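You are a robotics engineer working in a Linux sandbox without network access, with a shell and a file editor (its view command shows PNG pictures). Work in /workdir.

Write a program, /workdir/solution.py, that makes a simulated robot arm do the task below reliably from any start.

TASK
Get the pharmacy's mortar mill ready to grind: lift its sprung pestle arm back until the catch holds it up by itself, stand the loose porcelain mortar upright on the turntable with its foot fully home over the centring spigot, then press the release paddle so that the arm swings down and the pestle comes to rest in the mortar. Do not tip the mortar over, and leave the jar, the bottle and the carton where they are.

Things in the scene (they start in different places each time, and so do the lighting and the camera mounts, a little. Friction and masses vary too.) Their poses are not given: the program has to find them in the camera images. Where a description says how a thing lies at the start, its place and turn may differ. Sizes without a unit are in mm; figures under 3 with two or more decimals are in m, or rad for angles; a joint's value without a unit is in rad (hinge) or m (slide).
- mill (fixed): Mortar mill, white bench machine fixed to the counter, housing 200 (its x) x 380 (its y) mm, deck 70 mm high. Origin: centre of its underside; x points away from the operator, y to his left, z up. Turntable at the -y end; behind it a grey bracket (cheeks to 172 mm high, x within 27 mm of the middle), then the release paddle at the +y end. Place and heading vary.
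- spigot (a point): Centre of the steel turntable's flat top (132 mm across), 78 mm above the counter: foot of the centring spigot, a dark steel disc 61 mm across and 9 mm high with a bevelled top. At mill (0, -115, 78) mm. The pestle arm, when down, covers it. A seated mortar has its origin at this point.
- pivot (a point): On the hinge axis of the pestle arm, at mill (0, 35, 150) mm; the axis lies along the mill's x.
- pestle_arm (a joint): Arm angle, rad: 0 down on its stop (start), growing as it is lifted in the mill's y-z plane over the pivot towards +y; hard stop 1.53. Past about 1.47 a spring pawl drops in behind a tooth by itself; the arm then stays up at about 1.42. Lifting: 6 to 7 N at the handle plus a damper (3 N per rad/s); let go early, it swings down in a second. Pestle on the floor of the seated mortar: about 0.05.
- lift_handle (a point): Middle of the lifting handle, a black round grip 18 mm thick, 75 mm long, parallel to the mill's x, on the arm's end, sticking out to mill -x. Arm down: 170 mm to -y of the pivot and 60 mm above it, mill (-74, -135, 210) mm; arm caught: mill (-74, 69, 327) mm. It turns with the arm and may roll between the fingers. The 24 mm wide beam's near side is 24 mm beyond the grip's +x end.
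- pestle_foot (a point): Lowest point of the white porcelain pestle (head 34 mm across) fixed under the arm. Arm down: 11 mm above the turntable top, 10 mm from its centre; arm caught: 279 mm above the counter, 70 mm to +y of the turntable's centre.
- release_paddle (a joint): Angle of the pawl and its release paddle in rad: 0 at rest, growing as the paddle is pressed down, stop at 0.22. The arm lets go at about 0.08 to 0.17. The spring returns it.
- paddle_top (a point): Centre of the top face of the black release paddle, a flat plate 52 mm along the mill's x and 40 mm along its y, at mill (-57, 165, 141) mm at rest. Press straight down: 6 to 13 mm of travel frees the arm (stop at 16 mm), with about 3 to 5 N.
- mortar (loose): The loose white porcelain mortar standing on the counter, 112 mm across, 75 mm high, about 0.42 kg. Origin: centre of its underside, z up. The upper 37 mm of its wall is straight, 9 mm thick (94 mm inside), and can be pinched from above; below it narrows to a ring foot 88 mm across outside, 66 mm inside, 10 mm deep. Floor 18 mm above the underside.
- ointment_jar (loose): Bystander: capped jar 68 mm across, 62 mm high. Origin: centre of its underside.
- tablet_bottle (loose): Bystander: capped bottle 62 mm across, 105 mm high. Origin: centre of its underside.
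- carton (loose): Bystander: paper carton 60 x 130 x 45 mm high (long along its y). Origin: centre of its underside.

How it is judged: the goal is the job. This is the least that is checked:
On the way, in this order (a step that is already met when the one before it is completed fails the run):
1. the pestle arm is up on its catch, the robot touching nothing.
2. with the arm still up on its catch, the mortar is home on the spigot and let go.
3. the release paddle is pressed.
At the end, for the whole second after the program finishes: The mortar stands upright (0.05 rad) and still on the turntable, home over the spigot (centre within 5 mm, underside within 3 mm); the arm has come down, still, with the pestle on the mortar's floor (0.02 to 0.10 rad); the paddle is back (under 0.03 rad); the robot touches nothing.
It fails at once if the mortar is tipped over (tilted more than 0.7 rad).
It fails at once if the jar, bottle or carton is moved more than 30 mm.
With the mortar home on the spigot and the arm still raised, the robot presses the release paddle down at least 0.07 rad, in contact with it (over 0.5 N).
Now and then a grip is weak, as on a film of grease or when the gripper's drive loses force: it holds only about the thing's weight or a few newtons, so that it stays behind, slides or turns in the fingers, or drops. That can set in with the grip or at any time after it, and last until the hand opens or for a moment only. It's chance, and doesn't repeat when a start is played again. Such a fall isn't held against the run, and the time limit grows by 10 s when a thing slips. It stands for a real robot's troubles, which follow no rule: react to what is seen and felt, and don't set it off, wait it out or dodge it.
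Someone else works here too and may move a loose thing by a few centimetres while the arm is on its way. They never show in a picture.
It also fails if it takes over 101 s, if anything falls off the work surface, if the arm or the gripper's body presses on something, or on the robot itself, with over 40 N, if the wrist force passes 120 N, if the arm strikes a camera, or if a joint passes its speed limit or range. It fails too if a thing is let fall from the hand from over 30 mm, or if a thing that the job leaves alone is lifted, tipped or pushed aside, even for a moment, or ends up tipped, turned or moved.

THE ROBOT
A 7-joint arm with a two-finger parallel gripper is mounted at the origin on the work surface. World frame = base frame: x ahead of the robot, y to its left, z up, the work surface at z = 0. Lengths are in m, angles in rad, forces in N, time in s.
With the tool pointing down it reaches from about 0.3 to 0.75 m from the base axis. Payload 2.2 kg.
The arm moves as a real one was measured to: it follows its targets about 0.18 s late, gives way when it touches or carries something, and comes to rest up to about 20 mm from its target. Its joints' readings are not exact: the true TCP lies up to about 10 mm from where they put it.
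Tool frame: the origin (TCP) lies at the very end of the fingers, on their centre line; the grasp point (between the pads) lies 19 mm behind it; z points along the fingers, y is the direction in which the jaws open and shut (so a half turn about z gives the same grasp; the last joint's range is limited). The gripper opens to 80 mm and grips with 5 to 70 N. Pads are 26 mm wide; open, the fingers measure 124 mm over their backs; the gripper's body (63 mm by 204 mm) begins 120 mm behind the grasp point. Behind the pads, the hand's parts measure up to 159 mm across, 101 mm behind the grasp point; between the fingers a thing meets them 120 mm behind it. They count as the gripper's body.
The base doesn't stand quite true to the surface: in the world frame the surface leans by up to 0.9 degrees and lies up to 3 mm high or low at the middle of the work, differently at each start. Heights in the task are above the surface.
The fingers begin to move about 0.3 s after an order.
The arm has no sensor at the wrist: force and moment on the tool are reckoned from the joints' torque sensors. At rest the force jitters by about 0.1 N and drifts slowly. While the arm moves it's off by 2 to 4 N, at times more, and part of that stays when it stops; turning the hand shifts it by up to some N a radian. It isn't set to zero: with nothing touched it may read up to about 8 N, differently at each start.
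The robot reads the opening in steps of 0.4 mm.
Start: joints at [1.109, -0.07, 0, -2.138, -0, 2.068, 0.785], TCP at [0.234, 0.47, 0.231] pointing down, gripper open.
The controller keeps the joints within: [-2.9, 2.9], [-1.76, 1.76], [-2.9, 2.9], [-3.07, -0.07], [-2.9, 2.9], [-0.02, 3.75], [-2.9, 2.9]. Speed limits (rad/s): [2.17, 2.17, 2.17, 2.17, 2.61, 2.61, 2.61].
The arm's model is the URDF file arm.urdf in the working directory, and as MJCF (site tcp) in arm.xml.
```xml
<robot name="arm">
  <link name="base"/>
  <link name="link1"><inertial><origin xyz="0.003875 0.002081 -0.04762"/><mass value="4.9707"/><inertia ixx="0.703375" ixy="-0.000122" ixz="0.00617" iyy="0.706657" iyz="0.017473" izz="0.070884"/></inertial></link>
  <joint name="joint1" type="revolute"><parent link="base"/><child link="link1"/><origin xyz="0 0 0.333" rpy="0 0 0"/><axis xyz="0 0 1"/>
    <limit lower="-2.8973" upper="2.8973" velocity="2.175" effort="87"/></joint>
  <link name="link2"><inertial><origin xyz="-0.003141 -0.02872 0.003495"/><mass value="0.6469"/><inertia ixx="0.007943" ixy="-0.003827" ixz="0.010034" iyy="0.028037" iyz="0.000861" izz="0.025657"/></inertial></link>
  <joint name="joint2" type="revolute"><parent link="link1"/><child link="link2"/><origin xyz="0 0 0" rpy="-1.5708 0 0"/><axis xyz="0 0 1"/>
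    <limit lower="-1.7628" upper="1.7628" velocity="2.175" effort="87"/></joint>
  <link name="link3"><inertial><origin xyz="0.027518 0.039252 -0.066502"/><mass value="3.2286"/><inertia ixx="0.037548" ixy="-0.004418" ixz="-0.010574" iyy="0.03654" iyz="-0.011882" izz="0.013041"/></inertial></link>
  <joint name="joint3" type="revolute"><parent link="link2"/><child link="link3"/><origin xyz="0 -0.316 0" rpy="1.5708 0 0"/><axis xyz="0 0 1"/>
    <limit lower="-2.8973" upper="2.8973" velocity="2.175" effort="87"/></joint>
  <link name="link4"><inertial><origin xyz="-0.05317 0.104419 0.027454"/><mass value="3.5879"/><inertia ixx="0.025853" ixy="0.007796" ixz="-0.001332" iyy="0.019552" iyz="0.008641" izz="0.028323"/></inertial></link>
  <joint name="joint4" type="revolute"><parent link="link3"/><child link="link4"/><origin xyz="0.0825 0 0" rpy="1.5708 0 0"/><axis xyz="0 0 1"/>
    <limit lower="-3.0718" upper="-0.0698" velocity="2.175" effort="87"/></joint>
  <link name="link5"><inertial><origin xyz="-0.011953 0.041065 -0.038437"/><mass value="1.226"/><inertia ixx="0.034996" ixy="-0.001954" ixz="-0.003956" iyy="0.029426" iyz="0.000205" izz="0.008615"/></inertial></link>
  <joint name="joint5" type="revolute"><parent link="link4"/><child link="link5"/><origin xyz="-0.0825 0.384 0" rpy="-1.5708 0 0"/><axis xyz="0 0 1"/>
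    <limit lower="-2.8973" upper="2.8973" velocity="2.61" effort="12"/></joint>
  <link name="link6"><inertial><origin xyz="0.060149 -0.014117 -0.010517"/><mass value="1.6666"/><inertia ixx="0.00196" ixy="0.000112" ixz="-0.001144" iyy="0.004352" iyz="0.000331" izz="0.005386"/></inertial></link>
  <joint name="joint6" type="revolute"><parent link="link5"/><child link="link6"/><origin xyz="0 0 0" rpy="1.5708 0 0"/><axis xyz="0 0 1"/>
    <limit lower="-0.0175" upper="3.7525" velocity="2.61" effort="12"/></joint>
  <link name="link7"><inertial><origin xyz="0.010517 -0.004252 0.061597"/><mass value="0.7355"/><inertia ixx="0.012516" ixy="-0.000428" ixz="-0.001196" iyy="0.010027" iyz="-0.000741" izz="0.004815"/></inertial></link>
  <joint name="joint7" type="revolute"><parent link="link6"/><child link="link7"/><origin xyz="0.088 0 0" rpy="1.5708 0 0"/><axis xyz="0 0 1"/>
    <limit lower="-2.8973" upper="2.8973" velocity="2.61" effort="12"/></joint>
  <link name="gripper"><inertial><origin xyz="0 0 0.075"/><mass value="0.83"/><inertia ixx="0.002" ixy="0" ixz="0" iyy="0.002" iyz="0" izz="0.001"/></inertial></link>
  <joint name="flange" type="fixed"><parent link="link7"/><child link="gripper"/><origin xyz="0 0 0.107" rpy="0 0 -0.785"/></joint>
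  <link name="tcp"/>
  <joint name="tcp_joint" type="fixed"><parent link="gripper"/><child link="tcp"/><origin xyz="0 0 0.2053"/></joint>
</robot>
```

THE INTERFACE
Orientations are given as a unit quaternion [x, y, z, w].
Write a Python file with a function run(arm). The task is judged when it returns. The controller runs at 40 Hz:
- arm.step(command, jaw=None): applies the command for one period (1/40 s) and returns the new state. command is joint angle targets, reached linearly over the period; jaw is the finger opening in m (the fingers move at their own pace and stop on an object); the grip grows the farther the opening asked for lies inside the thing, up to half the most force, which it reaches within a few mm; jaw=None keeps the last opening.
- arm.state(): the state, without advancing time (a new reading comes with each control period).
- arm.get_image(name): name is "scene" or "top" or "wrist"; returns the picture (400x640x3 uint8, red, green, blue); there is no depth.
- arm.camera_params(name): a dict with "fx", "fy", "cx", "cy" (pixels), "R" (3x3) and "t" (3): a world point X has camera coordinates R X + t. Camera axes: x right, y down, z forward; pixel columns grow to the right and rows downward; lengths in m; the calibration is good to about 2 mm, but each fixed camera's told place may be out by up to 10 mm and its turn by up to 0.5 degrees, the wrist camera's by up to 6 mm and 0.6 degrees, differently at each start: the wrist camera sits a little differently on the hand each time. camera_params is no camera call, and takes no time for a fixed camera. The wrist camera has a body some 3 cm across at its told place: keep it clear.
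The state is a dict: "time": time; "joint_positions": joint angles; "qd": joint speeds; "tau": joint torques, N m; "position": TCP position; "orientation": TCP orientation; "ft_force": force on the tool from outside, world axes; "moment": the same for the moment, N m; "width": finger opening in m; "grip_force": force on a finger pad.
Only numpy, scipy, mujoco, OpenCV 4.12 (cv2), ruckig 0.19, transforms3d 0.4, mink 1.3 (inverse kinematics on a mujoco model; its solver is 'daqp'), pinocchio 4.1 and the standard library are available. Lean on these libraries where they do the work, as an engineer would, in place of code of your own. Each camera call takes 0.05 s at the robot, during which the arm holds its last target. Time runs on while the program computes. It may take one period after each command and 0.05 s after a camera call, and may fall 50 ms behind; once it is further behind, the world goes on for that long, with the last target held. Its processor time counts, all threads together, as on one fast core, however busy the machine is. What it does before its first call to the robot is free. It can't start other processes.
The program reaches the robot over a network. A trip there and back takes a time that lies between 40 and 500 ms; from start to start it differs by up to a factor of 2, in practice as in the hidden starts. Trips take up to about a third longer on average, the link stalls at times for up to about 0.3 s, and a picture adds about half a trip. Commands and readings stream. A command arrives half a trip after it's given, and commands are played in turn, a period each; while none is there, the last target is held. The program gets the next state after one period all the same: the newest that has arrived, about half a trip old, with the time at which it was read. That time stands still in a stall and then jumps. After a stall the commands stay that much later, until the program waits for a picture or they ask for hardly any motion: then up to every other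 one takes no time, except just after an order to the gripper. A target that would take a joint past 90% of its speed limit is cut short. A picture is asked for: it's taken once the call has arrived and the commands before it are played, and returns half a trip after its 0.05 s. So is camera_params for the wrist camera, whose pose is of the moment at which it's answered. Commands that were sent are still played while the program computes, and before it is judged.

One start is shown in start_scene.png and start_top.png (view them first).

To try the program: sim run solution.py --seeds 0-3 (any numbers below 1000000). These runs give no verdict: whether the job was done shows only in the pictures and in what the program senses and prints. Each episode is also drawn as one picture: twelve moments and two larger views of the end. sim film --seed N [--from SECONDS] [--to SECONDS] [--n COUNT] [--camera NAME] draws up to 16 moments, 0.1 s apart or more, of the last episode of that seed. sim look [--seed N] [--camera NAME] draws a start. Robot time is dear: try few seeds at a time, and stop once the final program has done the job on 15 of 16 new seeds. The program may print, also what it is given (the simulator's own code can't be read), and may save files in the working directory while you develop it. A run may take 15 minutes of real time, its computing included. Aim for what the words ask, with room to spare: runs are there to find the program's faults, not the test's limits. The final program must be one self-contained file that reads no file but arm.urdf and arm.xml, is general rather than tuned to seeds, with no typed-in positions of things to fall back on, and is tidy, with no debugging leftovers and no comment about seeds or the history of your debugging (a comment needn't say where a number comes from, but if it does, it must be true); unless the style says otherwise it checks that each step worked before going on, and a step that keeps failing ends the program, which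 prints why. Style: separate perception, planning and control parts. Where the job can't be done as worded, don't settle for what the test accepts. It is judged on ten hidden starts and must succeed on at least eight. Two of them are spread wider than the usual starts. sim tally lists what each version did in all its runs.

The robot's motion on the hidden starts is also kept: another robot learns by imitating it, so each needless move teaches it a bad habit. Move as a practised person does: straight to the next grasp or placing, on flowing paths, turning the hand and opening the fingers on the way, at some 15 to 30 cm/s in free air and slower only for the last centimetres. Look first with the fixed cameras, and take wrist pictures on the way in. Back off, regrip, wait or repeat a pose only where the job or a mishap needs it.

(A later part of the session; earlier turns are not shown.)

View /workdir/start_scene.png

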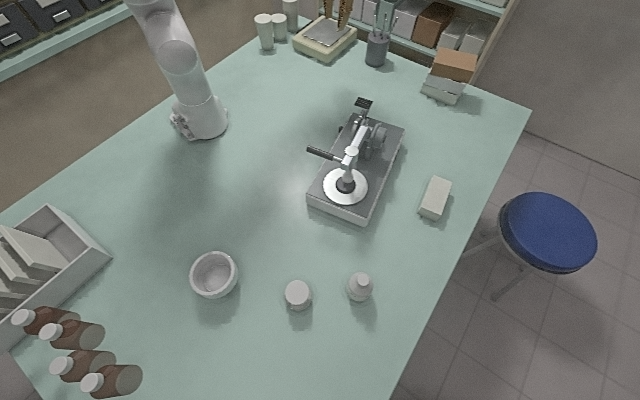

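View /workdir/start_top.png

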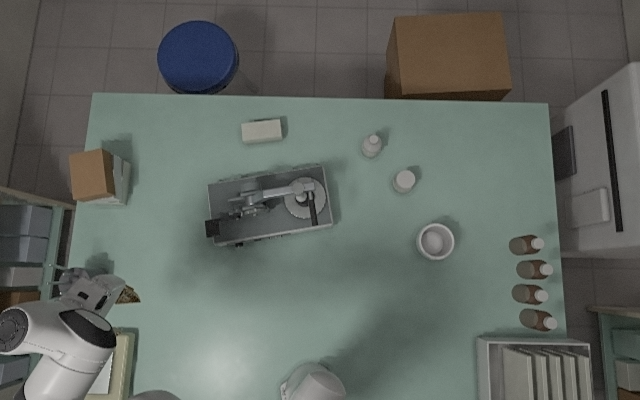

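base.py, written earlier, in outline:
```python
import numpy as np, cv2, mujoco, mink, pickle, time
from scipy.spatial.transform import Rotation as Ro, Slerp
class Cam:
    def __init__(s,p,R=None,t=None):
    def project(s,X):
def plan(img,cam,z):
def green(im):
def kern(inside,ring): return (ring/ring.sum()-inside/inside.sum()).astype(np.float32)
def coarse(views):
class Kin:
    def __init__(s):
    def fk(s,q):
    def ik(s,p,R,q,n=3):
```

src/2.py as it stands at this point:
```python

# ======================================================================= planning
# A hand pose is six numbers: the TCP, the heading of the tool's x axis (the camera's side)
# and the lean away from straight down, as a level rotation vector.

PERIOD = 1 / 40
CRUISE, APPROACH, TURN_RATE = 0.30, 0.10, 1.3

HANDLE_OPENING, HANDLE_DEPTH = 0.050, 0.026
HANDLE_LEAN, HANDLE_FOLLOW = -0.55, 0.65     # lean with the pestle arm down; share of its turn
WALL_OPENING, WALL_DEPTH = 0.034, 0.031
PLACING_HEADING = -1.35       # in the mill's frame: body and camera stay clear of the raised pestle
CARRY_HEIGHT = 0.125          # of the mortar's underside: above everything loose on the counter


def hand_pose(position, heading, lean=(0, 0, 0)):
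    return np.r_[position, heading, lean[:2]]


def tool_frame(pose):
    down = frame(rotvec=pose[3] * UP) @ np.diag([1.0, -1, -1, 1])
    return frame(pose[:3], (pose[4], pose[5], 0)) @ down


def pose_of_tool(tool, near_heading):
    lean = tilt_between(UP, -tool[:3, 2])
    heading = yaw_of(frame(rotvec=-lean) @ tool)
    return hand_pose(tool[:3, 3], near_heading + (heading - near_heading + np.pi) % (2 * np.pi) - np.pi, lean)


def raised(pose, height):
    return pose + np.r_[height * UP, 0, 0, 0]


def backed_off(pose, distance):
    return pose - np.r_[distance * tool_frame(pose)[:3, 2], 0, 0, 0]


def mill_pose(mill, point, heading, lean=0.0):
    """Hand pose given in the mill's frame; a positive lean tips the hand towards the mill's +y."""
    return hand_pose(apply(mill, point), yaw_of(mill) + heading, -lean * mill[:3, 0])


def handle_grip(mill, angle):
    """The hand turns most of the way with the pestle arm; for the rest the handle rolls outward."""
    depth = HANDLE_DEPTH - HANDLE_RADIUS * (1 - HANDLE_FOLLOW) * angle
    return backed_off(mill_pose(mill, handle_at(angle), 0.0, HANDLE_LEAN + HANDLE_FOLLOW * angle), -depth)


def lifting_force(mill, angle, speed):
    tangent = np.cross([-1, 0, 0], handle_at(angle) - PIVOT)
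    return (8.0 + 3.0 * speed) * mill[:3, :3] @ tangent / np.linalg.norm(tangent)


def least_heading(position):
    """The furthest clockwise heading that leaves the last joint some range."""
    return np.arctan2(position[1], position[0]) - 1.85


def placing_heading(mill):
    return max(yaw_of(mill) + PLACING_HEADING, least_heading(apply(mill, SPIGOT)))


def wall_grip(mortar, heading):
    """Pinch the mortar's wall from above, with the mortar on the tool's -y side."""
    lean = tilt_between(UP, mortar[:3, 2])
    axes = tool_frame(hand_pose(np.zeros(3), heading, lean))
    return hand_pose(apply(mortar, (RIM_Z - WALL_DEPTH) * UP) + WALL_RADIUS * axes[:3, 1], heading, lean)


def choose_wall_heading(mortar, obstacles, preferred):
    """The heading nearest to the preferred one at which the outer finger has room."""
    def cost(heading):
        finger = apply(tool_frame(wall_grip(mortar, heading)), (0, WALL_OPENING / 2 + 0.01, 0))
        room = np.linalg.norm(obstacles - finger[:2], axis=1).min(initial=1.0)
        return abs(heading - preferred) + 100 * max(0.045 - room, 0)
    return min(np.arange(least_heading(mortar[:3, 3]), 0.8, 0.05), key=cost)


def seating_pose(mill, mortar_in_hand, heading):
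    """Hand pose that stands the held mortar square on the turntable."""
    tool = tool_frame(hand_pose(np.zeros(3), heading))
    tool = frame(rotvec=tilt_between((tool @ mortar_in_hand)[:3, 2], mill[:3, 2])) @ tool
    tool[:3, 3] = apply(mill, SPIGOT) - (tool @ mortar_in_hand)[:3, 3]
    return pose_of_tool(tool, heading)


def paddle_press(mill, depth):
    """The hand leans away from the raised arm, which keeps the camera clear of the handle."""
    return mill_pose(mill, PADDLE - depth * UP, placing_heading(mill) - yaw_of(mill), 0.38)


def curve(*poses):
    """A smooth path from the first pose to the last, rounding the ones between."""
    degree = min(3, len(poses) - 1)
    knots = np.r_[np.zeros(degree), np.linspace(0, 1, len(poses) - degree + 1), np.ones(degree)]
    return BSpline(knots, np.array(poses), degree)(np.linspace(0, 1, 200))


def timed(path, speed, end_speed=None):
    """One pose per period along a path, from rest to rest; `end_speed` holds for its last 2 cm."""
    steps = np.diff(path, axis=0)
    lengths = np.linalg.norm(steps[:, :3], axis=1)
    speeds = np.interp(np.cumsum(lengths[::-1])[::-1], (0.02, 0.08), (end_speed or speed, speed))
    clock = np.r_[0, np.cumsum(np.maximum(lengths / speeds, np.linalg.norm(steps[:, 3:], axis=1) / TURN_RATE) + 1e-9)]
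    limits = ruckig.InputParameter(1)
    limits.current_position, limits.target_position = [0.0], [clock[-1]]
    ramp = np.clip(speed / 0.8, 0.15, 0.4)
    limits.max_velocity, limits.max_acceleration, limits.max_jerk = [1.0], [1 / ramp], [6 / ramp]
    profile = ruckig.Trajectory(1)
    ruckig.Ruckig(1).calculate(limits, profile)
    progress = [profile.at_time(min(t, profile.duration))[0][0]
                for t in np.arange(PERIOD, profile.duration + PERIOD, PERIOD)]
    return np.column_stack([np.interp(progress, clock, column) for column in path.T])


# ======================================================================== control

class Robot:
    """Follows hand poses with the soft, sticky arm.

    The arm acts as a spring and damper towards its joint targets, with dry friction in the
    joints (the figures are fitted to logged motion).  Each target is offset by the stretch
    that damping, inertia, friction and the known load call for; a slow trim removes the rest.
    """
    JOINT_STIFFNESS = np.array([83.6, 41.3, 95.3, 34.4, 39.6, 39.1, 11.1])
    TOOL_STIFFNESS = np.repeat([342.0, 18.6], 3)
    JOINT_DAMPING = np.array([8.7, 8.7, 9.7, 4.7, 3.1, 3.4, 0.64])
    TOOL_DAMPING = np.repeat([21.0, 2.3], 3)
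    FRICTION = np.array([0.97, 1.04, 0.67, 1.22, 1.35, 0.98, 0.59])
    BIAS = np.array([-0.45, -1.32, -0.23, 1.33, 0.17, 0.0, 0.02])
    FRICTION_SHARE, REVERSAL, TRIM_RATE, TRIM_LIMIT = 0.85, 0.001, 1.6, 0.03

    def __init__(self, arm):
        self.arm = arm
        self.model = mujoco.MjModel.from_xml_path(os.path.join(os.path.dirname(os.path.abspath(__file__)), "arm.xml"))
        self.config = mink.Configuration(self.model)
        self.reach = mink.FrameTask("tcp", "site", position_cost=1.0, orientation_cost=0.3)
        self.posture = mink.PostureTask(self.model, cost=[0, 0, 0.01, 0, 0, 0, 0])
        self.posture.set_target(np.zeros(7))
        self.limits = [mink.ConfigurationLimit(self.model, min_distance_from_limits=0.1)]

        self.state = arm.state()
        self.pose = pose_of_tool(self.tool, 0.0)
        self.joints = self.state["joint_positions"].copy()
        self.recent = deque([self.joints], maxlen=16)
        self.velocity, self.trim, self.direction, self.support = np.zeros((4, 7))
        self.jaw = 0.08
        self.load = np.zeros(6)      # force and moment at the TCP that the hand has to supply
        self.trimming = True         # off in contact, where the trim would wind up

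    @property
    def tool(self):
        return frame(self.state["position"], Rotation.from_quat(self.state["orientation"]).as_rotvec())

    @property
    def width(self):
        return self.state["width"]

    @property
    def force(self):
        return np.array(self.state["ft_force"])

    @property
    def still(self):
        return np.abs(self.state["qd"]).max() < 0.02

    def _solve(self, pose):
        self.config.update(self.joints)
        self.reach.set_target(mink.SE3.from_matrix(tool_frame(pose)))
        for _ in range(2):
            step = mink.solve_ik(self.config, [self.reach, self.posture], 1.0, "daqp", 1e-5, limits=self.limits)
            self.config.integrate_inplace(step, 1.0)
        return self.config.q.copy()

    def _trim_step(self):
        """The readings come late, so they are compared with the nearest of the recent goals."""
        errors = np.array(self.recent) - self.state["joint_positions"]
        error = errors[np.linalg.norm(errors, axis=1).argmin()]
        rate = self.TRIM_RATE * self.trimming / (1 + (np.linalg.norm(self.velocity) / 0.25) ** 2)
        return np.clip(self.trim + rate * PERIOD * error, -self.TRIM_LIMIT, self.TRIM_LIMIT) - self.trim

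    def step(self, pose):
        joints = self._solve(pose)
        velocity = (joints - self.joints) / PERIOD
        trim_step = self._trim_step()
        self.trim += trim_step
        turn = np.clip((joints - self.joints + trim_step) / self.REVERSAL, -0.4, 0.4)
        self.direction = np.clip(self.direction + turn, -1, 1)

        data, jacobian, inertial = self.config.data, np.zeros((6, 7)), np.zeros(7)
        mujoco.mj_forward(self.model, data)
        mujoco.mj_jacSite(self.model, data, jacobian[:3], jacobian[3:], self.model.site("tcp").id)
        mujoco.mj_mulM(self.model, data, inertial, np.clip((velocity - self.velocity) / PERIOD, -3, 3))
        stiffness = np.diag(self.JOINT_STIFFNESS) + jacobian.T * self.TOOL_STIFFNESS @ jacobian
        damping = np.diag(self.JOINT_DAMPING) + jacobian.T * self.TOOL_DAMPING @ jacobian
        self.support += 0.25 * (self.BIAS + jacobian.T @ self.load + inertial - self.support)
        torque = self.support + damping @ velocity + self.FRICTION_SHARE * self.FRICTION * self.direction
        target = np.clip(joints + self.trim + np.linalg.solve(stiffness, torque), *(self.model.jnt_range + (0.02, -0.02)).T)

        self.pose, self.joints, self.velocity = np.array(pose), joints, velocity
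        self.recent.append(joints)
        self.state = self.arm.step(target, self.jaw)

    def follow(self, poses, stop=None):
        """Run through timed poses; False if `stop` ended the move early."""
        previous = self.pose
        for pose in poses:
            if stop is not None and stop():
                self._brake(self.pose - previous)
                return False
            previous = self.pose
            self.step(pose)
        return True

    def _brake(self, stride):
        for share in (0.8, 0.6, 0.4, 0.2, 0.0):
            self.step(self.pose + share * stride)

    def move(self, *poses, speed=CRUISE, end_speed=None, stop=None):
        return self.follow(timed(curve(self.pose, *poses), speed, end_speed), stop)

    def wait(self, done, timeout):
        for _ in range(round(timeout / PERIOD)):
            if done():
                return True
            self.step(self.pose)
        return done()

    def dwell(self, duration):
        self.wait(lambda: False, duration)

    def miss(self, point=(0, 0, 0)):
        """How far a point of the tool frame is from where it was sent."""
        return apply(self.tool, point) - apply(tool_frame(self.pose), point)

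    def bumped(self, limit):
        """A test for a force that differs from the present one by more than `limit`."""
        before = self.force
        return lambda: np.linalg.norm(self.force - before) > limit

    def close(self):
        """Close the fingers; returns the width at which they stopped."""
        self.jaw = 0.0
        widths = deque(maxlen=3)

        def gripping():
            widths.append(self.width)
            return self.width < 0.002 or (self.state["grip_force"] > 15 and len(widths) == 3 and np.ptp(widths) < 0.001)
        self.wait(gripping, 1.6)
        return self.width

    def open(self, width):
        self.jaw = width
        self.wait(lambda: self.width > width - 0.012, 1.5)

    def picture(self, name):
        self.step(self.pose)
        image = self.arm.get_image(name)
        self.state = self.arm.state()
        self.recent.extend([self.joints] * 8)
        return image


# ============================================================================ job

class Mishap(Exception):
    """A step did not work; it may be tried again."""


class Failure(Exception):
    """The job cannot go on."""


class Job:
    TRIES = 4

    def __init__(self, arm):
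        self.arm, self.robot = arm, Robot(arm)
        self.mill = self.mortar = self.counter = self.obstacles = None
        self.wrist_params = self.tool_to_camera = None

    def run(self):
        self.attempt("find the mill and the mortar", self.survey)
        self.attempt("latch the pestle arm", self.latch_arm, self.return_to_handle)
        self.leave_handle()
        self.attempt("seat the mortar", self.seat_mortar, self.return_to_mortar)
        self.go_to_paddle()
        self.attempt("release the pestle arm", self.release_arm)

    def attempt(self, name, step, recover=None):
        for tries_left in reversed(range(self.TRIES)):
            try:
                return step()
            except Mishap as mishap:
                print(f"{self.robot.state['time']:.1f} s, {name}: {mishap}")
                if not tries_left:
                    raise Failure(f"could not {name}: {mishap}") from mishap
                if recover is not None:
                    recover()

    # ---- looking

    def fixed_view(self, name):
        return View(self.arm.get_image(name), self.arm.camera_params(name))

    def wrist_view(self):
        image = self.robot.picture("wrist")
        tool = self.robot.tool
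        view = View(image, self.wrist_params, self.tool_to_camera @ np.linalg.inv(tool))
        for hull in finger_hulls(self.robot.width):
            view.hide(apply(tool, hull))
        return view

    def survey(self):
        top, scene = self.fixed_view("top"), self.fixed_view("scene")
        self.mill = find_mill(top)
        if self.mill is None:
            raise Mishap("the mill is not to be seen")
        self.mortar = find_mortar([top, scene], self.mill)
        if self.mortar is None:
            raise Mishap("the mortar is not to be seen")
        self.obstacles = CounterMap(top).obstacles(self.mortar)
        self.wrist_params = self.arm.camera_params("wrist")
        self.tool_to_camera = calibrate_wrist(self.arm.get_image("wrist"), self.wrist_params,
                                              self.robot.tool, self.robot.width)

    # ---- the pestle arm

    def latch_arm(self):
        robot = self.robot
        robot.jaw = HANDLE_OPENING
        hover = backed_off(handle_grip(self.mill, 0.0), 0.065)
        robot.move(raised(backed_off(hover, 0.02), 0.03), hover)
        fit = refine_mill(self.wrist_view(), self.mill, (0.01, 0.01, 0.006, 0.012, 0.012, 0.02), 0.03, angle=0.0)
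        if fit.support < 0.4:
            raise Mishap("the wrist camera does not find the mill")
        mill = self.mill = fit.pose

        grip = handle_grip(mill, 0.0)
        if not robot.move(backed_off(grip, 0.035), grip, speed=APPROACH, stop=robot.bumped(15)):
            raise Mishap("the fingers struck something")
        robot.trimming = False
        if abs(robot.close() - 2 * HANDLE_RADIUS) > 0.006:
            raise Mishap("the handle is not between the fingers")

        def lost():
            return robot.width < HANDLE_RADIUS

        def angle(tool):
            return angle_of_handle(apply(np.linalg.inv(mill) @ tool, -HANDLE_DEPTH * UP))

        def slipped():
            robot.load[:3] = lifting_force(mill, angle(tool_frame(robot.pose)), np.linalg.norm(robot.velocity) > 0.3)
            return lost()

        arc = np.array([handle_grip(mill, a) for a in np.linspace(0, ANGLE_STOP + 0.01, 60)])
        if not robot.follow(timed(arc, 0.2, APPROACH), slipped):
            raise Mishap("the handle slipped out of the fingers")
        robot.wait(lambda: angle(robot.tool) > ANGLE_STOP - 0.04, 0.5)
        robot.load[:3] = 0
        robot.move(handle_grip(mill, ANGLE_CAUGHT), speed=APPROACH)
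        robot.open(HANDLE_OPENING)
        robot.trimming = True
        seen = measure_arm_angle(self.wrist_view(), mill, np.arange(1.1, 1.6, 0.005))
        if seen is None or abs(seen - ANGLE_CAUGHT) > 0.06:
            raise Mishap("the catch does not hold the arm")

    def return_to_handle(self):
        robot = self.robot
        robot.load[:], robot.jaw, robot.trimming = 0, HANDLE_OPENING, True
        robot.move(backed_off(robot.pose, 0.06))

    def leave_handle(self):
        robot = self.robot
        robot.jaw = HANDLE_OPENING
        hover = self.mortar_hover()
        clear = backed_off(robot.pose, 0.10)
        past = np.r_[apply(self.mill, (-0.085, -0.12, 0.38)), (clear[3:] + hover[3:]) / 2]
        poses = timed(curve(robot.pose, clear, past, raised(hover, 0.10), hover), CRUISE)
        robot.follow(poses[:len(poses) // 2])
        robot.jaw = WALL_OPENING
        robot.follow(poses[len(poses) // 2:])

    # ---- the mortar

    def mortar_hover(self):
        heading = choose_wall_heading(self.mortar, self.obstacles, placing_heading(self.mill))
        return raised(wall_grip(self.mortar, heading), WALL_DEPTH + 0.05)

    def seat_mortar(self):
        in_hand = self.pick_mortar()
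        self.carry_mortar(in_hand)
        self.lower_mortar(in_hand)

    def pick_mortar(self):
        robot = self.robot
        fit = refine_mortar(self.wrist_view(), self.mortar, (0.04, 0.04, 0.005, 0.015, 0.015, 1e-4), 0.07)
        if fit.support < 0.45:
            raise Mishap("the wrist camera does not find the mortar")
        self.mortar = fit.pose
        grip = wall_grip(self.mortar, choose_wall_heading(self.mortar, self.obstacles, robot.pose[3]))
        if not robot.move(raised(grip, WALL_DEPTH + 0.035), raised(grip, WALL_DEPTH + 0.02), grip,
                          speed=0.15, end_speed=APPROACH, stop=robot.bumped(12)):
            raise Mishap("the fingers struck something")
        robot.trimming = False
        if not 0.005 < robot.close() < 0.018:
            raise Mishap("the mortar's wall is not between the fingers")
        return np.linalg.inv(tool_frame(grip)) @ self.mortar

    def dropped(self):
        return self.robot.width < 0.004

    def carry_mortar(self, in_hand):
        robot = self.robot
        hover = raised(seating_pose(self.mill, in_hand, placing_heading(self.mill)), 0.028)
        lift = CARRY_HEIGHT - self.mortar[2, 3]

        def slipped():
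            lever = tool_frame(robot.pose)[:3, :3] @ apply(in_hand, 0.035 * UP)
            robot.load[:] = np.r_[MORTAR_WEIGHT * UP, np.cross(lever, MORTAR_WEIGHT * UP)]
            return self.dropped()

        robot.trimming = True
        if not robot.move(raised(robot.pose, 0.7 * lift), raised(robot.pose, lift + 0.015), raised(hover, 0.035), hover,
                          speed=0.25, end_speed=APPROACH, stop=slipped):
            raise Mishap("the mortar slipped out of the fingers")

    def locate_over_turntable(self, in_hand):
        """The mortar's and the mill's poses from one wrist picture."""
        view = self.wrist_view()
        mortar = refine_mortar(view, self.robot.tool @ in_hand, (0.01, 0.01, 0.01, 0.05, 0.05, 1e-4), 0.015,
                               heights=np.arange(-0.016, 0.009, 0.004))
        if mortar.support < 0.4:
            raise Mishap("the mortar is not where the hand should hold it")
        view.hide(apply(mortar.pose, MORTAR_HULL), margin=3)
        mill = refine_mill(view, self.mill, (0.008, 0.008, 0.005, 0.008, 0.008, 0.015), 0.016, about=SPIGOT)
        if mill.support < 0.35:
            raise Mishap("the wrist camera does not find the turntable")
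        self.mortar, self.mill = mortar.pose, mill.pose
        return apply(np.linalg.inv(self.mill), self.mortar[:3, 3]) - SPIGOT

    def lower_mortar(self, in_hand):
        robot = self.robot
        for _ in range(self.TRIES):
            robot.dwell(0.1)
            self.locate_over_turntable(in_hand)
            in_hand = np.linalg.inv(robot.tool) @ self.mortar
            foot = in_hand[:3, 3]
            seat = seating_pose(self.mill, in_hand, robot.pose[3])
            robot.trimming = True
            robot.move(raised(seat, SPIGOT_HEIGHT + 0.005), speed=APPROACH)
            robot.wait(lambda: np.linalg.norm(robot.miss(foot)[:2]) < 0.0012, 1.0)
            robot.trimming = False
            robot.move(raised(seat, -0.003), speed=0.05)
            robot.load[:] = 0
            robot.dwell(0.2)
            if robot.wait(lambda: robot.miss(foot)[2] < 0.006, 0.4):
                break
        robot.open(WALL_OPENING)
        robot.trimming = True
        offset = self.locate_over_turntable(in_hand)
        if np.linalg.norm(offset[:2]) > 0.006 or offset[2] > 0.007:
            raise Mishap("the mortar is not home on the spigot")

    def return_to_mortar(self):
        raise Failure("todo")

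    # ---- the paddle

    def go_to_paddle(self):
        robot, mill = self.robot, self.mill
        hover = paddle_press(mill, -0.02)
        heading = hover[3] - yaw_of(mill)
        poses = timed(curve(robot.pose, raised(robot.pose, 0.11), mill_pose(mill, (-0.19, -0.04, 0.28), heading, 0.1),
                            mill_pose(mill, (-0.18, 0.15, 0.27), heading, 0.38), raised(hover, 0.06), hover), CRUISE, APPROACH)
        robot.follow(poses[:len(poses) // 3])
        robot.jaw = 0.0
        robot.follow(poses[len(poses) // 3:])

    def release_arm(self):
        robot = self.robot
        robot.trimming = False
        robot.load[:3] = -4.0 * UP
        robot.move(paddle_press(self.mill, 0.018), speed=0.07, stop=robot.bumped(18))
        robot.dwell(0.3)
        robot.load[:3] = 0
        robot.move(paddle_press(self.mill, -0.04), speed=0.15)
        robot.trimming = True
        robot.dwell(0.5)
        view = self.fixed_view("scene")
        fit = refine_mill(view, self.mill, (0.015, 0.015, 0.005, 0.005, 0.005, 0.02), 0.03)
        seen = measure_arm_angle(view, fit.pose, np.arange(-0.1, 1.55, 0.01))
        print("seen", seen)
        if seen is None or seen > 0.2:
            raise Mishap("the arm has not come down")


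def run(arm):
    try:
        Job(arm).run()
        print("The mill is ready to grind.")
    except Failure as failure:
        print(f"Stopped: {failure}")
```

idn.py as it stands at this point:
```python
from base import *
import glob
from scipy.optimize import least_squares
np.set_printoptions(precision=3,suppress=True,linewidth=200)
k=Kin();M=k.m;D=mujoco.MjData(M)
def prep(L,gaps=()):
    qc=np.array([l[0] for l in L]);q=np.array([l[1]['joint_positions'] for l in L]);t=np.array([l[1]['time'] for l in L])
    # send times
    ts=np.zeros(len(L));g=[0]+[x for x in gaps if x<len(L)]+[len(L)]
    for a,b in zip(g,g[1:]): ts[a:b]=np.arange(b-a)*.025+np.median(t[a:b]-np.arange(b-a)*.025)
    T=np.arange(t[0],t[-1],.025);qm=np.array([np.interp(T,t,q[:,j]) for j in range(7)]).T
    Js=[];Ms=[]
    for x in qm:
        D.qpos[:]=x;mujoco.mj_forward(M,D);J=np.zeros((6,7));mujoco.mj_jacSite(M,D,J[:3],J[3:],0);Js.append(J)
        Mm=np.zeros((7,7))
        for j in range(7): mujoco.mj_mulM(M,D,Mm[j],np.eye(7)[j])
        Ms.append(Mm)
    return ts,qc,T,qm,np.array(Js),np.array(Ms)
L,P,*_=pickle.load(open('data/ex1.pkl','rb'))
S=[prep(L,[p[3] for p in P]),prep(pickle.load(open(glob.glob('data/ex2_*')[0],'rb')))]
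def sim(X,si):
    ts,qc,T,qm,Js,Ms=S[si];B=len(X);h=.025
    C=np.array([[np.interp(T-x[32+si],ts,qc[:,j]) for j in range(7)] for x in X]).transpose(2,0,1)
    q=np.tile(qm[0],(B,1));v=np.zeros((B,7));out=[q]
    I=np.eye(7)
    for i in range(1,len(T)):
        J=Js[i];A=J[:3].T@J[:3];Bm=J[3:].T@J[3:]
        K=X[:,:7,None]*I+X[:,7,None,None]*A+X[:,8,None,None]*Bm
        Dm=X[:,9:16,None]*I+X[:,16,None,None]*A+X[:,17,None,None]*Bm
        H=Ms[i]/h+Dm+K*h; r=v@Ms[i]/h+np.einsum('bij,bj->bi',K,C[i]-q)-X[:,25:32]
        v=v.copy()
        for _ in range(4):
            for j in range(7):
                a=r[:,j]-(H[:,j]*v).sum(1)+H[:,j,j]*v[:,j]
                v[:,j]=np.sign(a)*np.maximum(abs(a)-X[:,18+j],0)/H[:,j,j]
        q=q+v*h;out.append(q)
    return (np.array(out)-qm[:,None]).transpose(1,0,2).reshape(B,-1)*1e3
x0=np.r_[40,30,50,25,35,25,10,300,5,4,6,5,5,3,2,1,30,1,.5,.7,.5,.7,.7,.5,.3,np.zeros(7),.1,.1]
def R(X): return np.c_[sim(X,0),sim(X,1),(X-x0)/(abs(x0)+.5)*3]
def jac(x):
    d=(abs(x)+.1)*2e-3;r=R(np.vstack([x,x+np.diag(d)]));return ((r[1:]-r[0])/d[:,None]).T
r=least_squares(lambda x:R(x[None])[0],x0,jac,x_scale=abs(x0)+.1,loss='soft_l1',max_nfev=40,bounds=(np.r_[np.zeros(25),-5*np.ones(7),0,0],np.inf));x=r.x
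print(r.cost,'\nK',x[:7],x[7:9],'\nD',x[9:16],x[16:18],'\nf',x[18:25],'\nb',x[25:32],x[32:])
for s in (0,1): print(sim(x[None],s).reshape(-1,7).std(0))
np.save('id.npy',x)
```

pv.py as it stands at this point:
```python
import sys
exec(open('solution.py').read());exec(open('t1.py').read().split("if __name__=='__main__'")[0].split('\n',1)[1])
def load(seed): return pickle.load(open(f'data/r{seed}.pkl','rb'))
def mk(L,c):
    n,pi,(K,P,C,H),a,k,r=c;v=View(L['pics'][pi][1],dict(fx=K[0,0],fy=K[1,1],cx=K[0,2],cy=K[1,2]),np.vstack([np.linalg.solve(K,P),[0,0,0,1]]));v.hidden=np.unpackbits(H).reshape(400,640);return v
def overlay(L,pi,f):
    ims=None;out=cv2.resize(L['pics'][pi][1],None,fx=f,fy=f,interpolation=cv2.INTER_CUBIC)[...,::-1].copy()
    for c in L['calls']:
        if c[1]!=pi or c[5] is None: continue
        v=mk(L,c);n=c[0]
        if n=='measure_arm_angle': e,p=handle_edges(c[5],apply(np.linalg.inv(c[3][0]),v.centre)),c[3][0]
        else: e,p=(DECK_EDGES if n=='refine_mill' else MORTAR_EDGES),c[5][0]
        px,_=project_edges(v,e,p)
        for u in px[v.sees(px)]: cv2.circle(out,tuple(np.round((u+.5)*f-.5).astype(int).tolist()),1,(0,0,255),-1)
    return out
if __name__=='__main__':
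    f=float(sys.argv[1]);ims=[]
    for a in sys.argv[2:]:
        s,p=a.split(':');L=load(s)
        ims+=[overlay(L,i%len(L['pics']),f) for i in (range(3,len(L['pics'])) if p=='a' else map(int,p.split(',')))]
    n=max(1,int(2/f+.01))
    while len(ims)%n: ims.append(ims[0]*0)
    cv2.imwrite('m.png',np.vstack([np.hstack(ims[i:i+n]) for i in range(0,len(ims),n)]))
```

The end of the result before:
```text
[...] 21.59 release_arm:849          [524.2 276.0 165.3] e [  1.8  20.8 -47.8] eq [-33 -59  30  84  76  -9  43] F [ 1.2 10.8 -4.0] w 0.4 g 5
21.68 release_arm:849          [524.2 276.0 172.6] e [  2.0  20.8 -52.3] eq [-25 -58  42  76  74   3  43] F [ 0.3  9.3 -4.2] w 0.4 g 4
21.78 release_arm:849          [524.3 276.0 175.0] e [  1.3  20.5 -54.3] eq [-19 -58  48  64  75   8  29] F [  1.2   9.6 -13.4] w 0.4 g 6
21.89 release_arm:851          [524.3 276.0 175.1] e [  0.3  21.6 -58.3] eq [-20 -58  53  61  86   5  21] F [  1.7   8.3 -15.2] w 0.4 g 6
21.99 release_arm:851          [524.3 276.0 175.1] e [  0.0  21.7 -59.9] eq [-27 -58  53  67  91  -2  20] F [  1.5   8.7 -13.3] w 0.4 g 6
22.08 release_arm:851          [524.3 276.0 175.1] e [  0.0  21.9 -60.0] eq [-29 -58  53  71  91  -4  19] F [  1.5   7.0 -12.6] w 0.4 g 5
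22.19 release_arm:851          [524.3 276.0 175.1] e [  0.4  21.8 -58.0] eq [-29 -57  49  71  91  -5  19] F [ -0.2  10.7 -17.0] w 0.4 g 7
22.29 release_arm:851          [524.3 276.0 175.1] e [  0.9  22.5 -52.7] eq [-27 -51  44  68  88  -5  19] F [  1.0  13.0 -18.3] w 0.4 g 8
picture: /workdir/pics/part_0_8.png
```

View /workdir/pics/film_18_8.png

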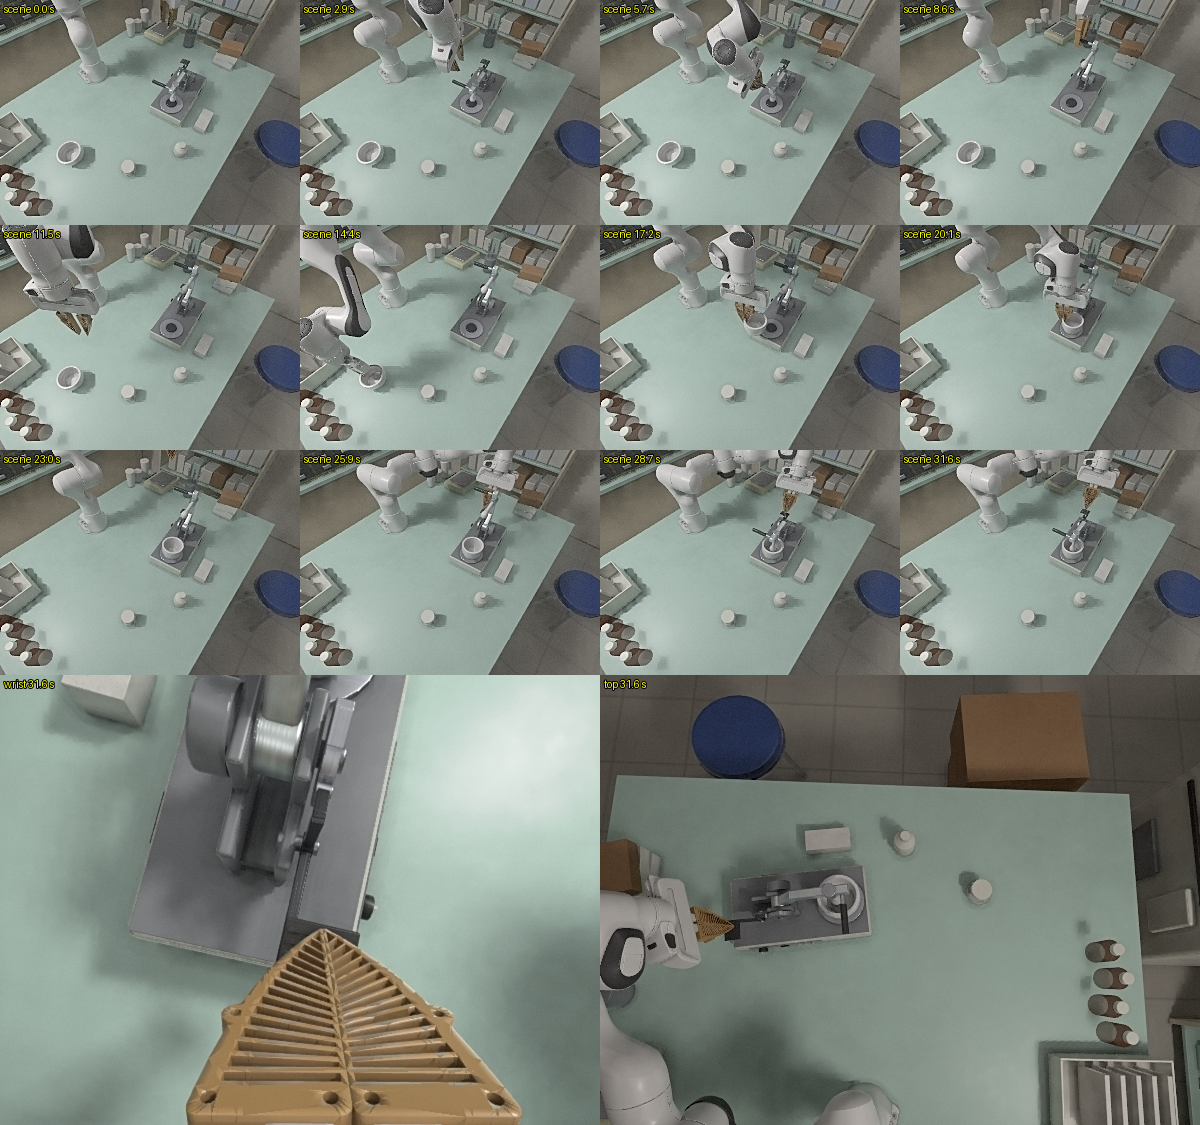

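```bash
cd /workdir; cat > idn2.py <<'E'
from base import *
import glob,sys
from scipy.optimize import least_squares
np.set_printoptions(precision=3,suppress=True,linewidth=200)
k=Kin();M=k.m;D=mujoco.MjData(M)
S=[]
def prep(qc,st,sid,mass=0,gaps=()):
    q=np.array([s['joint_positions'] for s in st]);t=np.array([s['time'] for s in st]);n=len(t)
    ts=np.zeros(n);g=[0]+[x for x in gaps if 0<x<n]+[n]
    for a,b in zip(g,g[1:]): ts[a:b]=np.arange(b-a)*.025+np.median(t[a:b]-np.arange(b-a)*.025)
    T=np.arange(t[0],t[-1],.025);qm=np.array([np.interp(T,t,q[:,j]) for j in range(7)]).T
    Js=[];Ms=[];G=[];Ld=[]
    for x in qm:
        D.qpos[:]=x;mujoco.mj_forward(M,D);J=np.zeros((6,7));mujoco.mj_jacSite(M,D,J[:3],J[3:],0);Js.append(J)
        Mm=np.zeros((7,7))
        for j in range(7): mujoco.mj_mulM(M,D,Mm[j],np.eye(7)[j])
        Ms.append(Mm+mass*J[:3].T@J[:3]);G.append(D.qfrc_bias.copy());F=np.array([0,0,mass*9.81])
        Ld.append(J.T@np.r_[F,np.cross(D.site_xmat[0].reshape(3,3)@[0,-.0515,.01],F)])
    S.append((ts,np.array(qc),T,qm,np.array(Js),np.array(Ms),np.array(G),np.array(Ld),sid))
seeds=sys.argv[1:]
for sid,sd in enumerate(seeds):
    R=pickle.load(open(f'data/r{sd}.pkl','rb'));L=R['steps'];w=[l['where'].split(':')[0] for l in L];pics=[p[3] for p in R['pics']]
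    def seg(a,b,m=0): prep([l['cmd'] for l in L[a:b]],[l['s'] for l in L[a:b]],sid,m,[p-a for p in pics])
    seg(0,pics[3]+25);a=pics[4];seg(a,pics[5]+45);a=w.index('carry_mortar');seg(a+20,pics[6]+20,.42)
L=pickle.load(open(glob.glob('data/ex2_*')[0],'rb'));prep([l[0] for l in L[90:]],[l[1] for l in L[90:]],1)
NP=41
def sim(X,si):
    ts,qc,T,qm,Js,Ms,G,Ld,sid=S[si];B=len(X);h=.025
    u,inv=np.unique(X[:,NP+si],return_inverse=True)
    C=np.array([[np.interp(T-d,ts,qc[:,j]) for j in range(7)] for d in u]).transpose(2,0,1)[:,inv]
    q=np.tile(qm[0],(B,1));v=np.tile((qm[1]-qm[0])/h,(B,1));out=[q];I=np.eye(7)
    for i in range(1,len(T)):
        if i<=8: q=np.tile(qm[i],(B,1));v=np.tile((qm[i+1]-qm[i-1])/h/2,(B,1));out.append(q);continue
        J=Js[i];A=J[:3].T@J[:3];Bm=J[3:].T@J[3:]
        K=X[:,:7,None]*I+X[:,7,None,None]*A+X[:,8,None,None]*Bm
        Dm=X[:,9:16,None]*I+X[:,16,None,None]*A+X[:,17,None,None]*Bm
        Mi=Ms[i]+X[:,39,None,None]*I
        H=Mi/h+Dm+K*h*.5; r=np.einsum('bij,bj->bi',Mi,v)/h+np.einsum('bij,bj->bi',K,C[i]-q)-X[:,25:32]-Ld[i]-X[:,40,None]*J[2]
        f=X[:,18:25]+X[:,32:39]*abs(G[i])
        v=v.copy()
        for _ in range(4):
            for j in range(7):
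                a=r[:,j]-(H[:,j]*v).sum(1)+H[:,j,j]*v[:,j]
                v[:,j]=np.sign(a)*np.maximum(abs(a)-f[:,j],0)/H[:,j,j]
        q=q+v*h;out.append(q)
    return (np.array(out)-qm[:,None]).transpose(1,0,2).reshape(B,-1)*1e3
x0=np.r_[np.load('id.npy')[:32],np.zeros(7)+1e-3,.01,0,np.ones(len(S))*.18]
def R(X): return np.hstack([sim(X,i) for i in range(len(S))]+[(X-x0)/(abs(x0)+.5)*5])
def jac(x):
    d=(abs(x)+.1)*2e-3;r=R(np.vstack([x,x+np.diag(d)]));return ((r[1:]-r[0])/d[:,None]).T
r=least_squares(lambda x:R(x[None])[0],x0,jac,x_scale=abs(x0)+.1,loss='soft_l1',max_nfev=50,bounds=(np.r_[np.zeros(25),-5*np.ones(7),np.zeros(8),-9,np.zeros(len(S))],np.inf));x=r.x
print(r.cost,'\nK',x[:7],x[7:9],'\nD',x[9:16],x[16:18],'\nf',x[18:25],x[32:39],'\nb',x[25:32],x[39:])
for s in range(len(S)): e=sim(x[None],s).reshape(-1,7);print(e.std(0).round(1),e.mean(0).round(1))
np.save('id2.npy',x)
E
time python idn2.py 0 1 2 8 9
cat > cal2.py <<'E'
exec(open('pv.py').read().split("if __name__=='__main__':\n    f=")[0])
# rim profiles in the seated and carried pictures, by azimuth, at the turntable-derived height
out=[]
for s in sys.argv[1:]:
    L=load(s);cs=[c for c in L['calls'] if c[0]=='refine_mortar'][-2:]
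    for c in cs:
        v=mk(L,c);T=c[5][0];a=np.linspace(0,2*np.pi,720);r=np.linspace(.042,.062,100)
        X=np.stack([r[:,None]*np.cos(a),r[:,None]*np.sin(a),np.full((100,720),.075)],-1)
        im=sample(v.image,v.project(apply(T,X)),cv2.INTER_CUBIC)[...,::-1].copy();im[[25,69],::6]=(0,0,255);out.append(im)
cv2.imwrite('m.png',cv2.resize(np.vstack(out),None,fx=2,fy=1.6))
E
python cal2.py 0 1 2 8 9
```

View /workdir/m.png

```text
49144.98483312377 
K [ 70.652  51.406  73.531  29.012 167.762  66.497  28.327] [362.584  32.561] 
D [ 8.258  9.458  7.563  5.994 15.107  6.847  2.929] [22.075  4.309] 
f [1.014 0.975 0.736 0.    3.403 1.412 1.143] [0.001 0.011 0.    0.061 0.001 0.    0.   ] 
b [-0.591 -0.832 -0.113  0.802  0.411 -0.069  0.043] [0.038 1.728 0.186 0.191 0.171 0.184 0.182 0.19  0.166 0.198 0.18  0.209 0.223 0.26  0.202 0.213 0.215 0.193]
[1.9 2.6 0.9 4.2 1.2 2.1 1.8] [ 0.9 -1.1  1.1 -0.1 -0.  -0.6  1.5]
[7.3 4.7 1.1 3.7 1.8 3.8 3.2] [ 0.4  1.1  0.2  0.8 -0.7  0.3  0.3]
[2.  1.4 0.5 4.  0.7 1.8 0.7] [-1.1  1.   0.3 -0.1 -0.1  4.5  0.1]
[4.3 3.  1.3 3.2 1.  1.9 1.7] [-0.2 -3.1  2.5 -1.2 -0.4 -1.   1. ]
[2.3 1.9 2.4 3.4 1.3 1.6 1.9] [ 1.4 -0.7  0.5 -0.4  0.2 -0.9 -1.6]
[7.5 1.6 1.1 2.6 0.7 2.7 7. ] [1.4 0.6 1.6 1.5 1.  3.7 3.4]
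[4.  3.4 1.4 2.9 1.5 1.7 1.8] [ 1.3  0.6  1.7  0.6 -0.1 -0.4  1.5]
[17.1 13.4  1.2  5.1  5.5 16.3  5.4] [-5.1  5.5  0.1 -3.   2.1  8.4  1.7]
[2.  1.3 2.6 3.7 0.7 1.6 1. ] [-0.1 -1.4 -2.   1.6 -0.6  4.   0. ]
[46.6 37.2  3.2 35.4 10.7 23.3 13.6] [-20.   18.3  -0.1  18.    5.  -12.1  -3.6]
[27.9 34.   1.9 16.1  5.  18.7 12.2] [-9.2 17.3 -1.6  6.1  1.6  8.4 -6.4]
[1.9 3.4 0.5 1.7 1.2 1.9 1.3] [-0.3 -1.5 -0.3 -0.1 -0.5  2.2 -0.1]
[5.  2.5 1.7 3.6 0.9 2.6 1.4] [-2.1 -2.1  2.6 -1.7 -0.7 -1.   1. ]
[1.9 5.5 3.3 3.5 1.  6.4 1.8] [-0.3  1.   0.6 -0.6 -0.5  0.8  0.2]
[1.6 2.1 0.5 3.  1.4 1.5 0.9] [-1.1 -4.2 -0.4  1.4 -0.3  2.6 -0. ]
[1.5 1.  1.8 1.1 0.7 1.1 0.6] [ 0.6  0.5 -1.6 -0.3  0.5 -0.9 -0.3]

real	0m53.662s
user	1m14.774s
sys	0m0.171s
```

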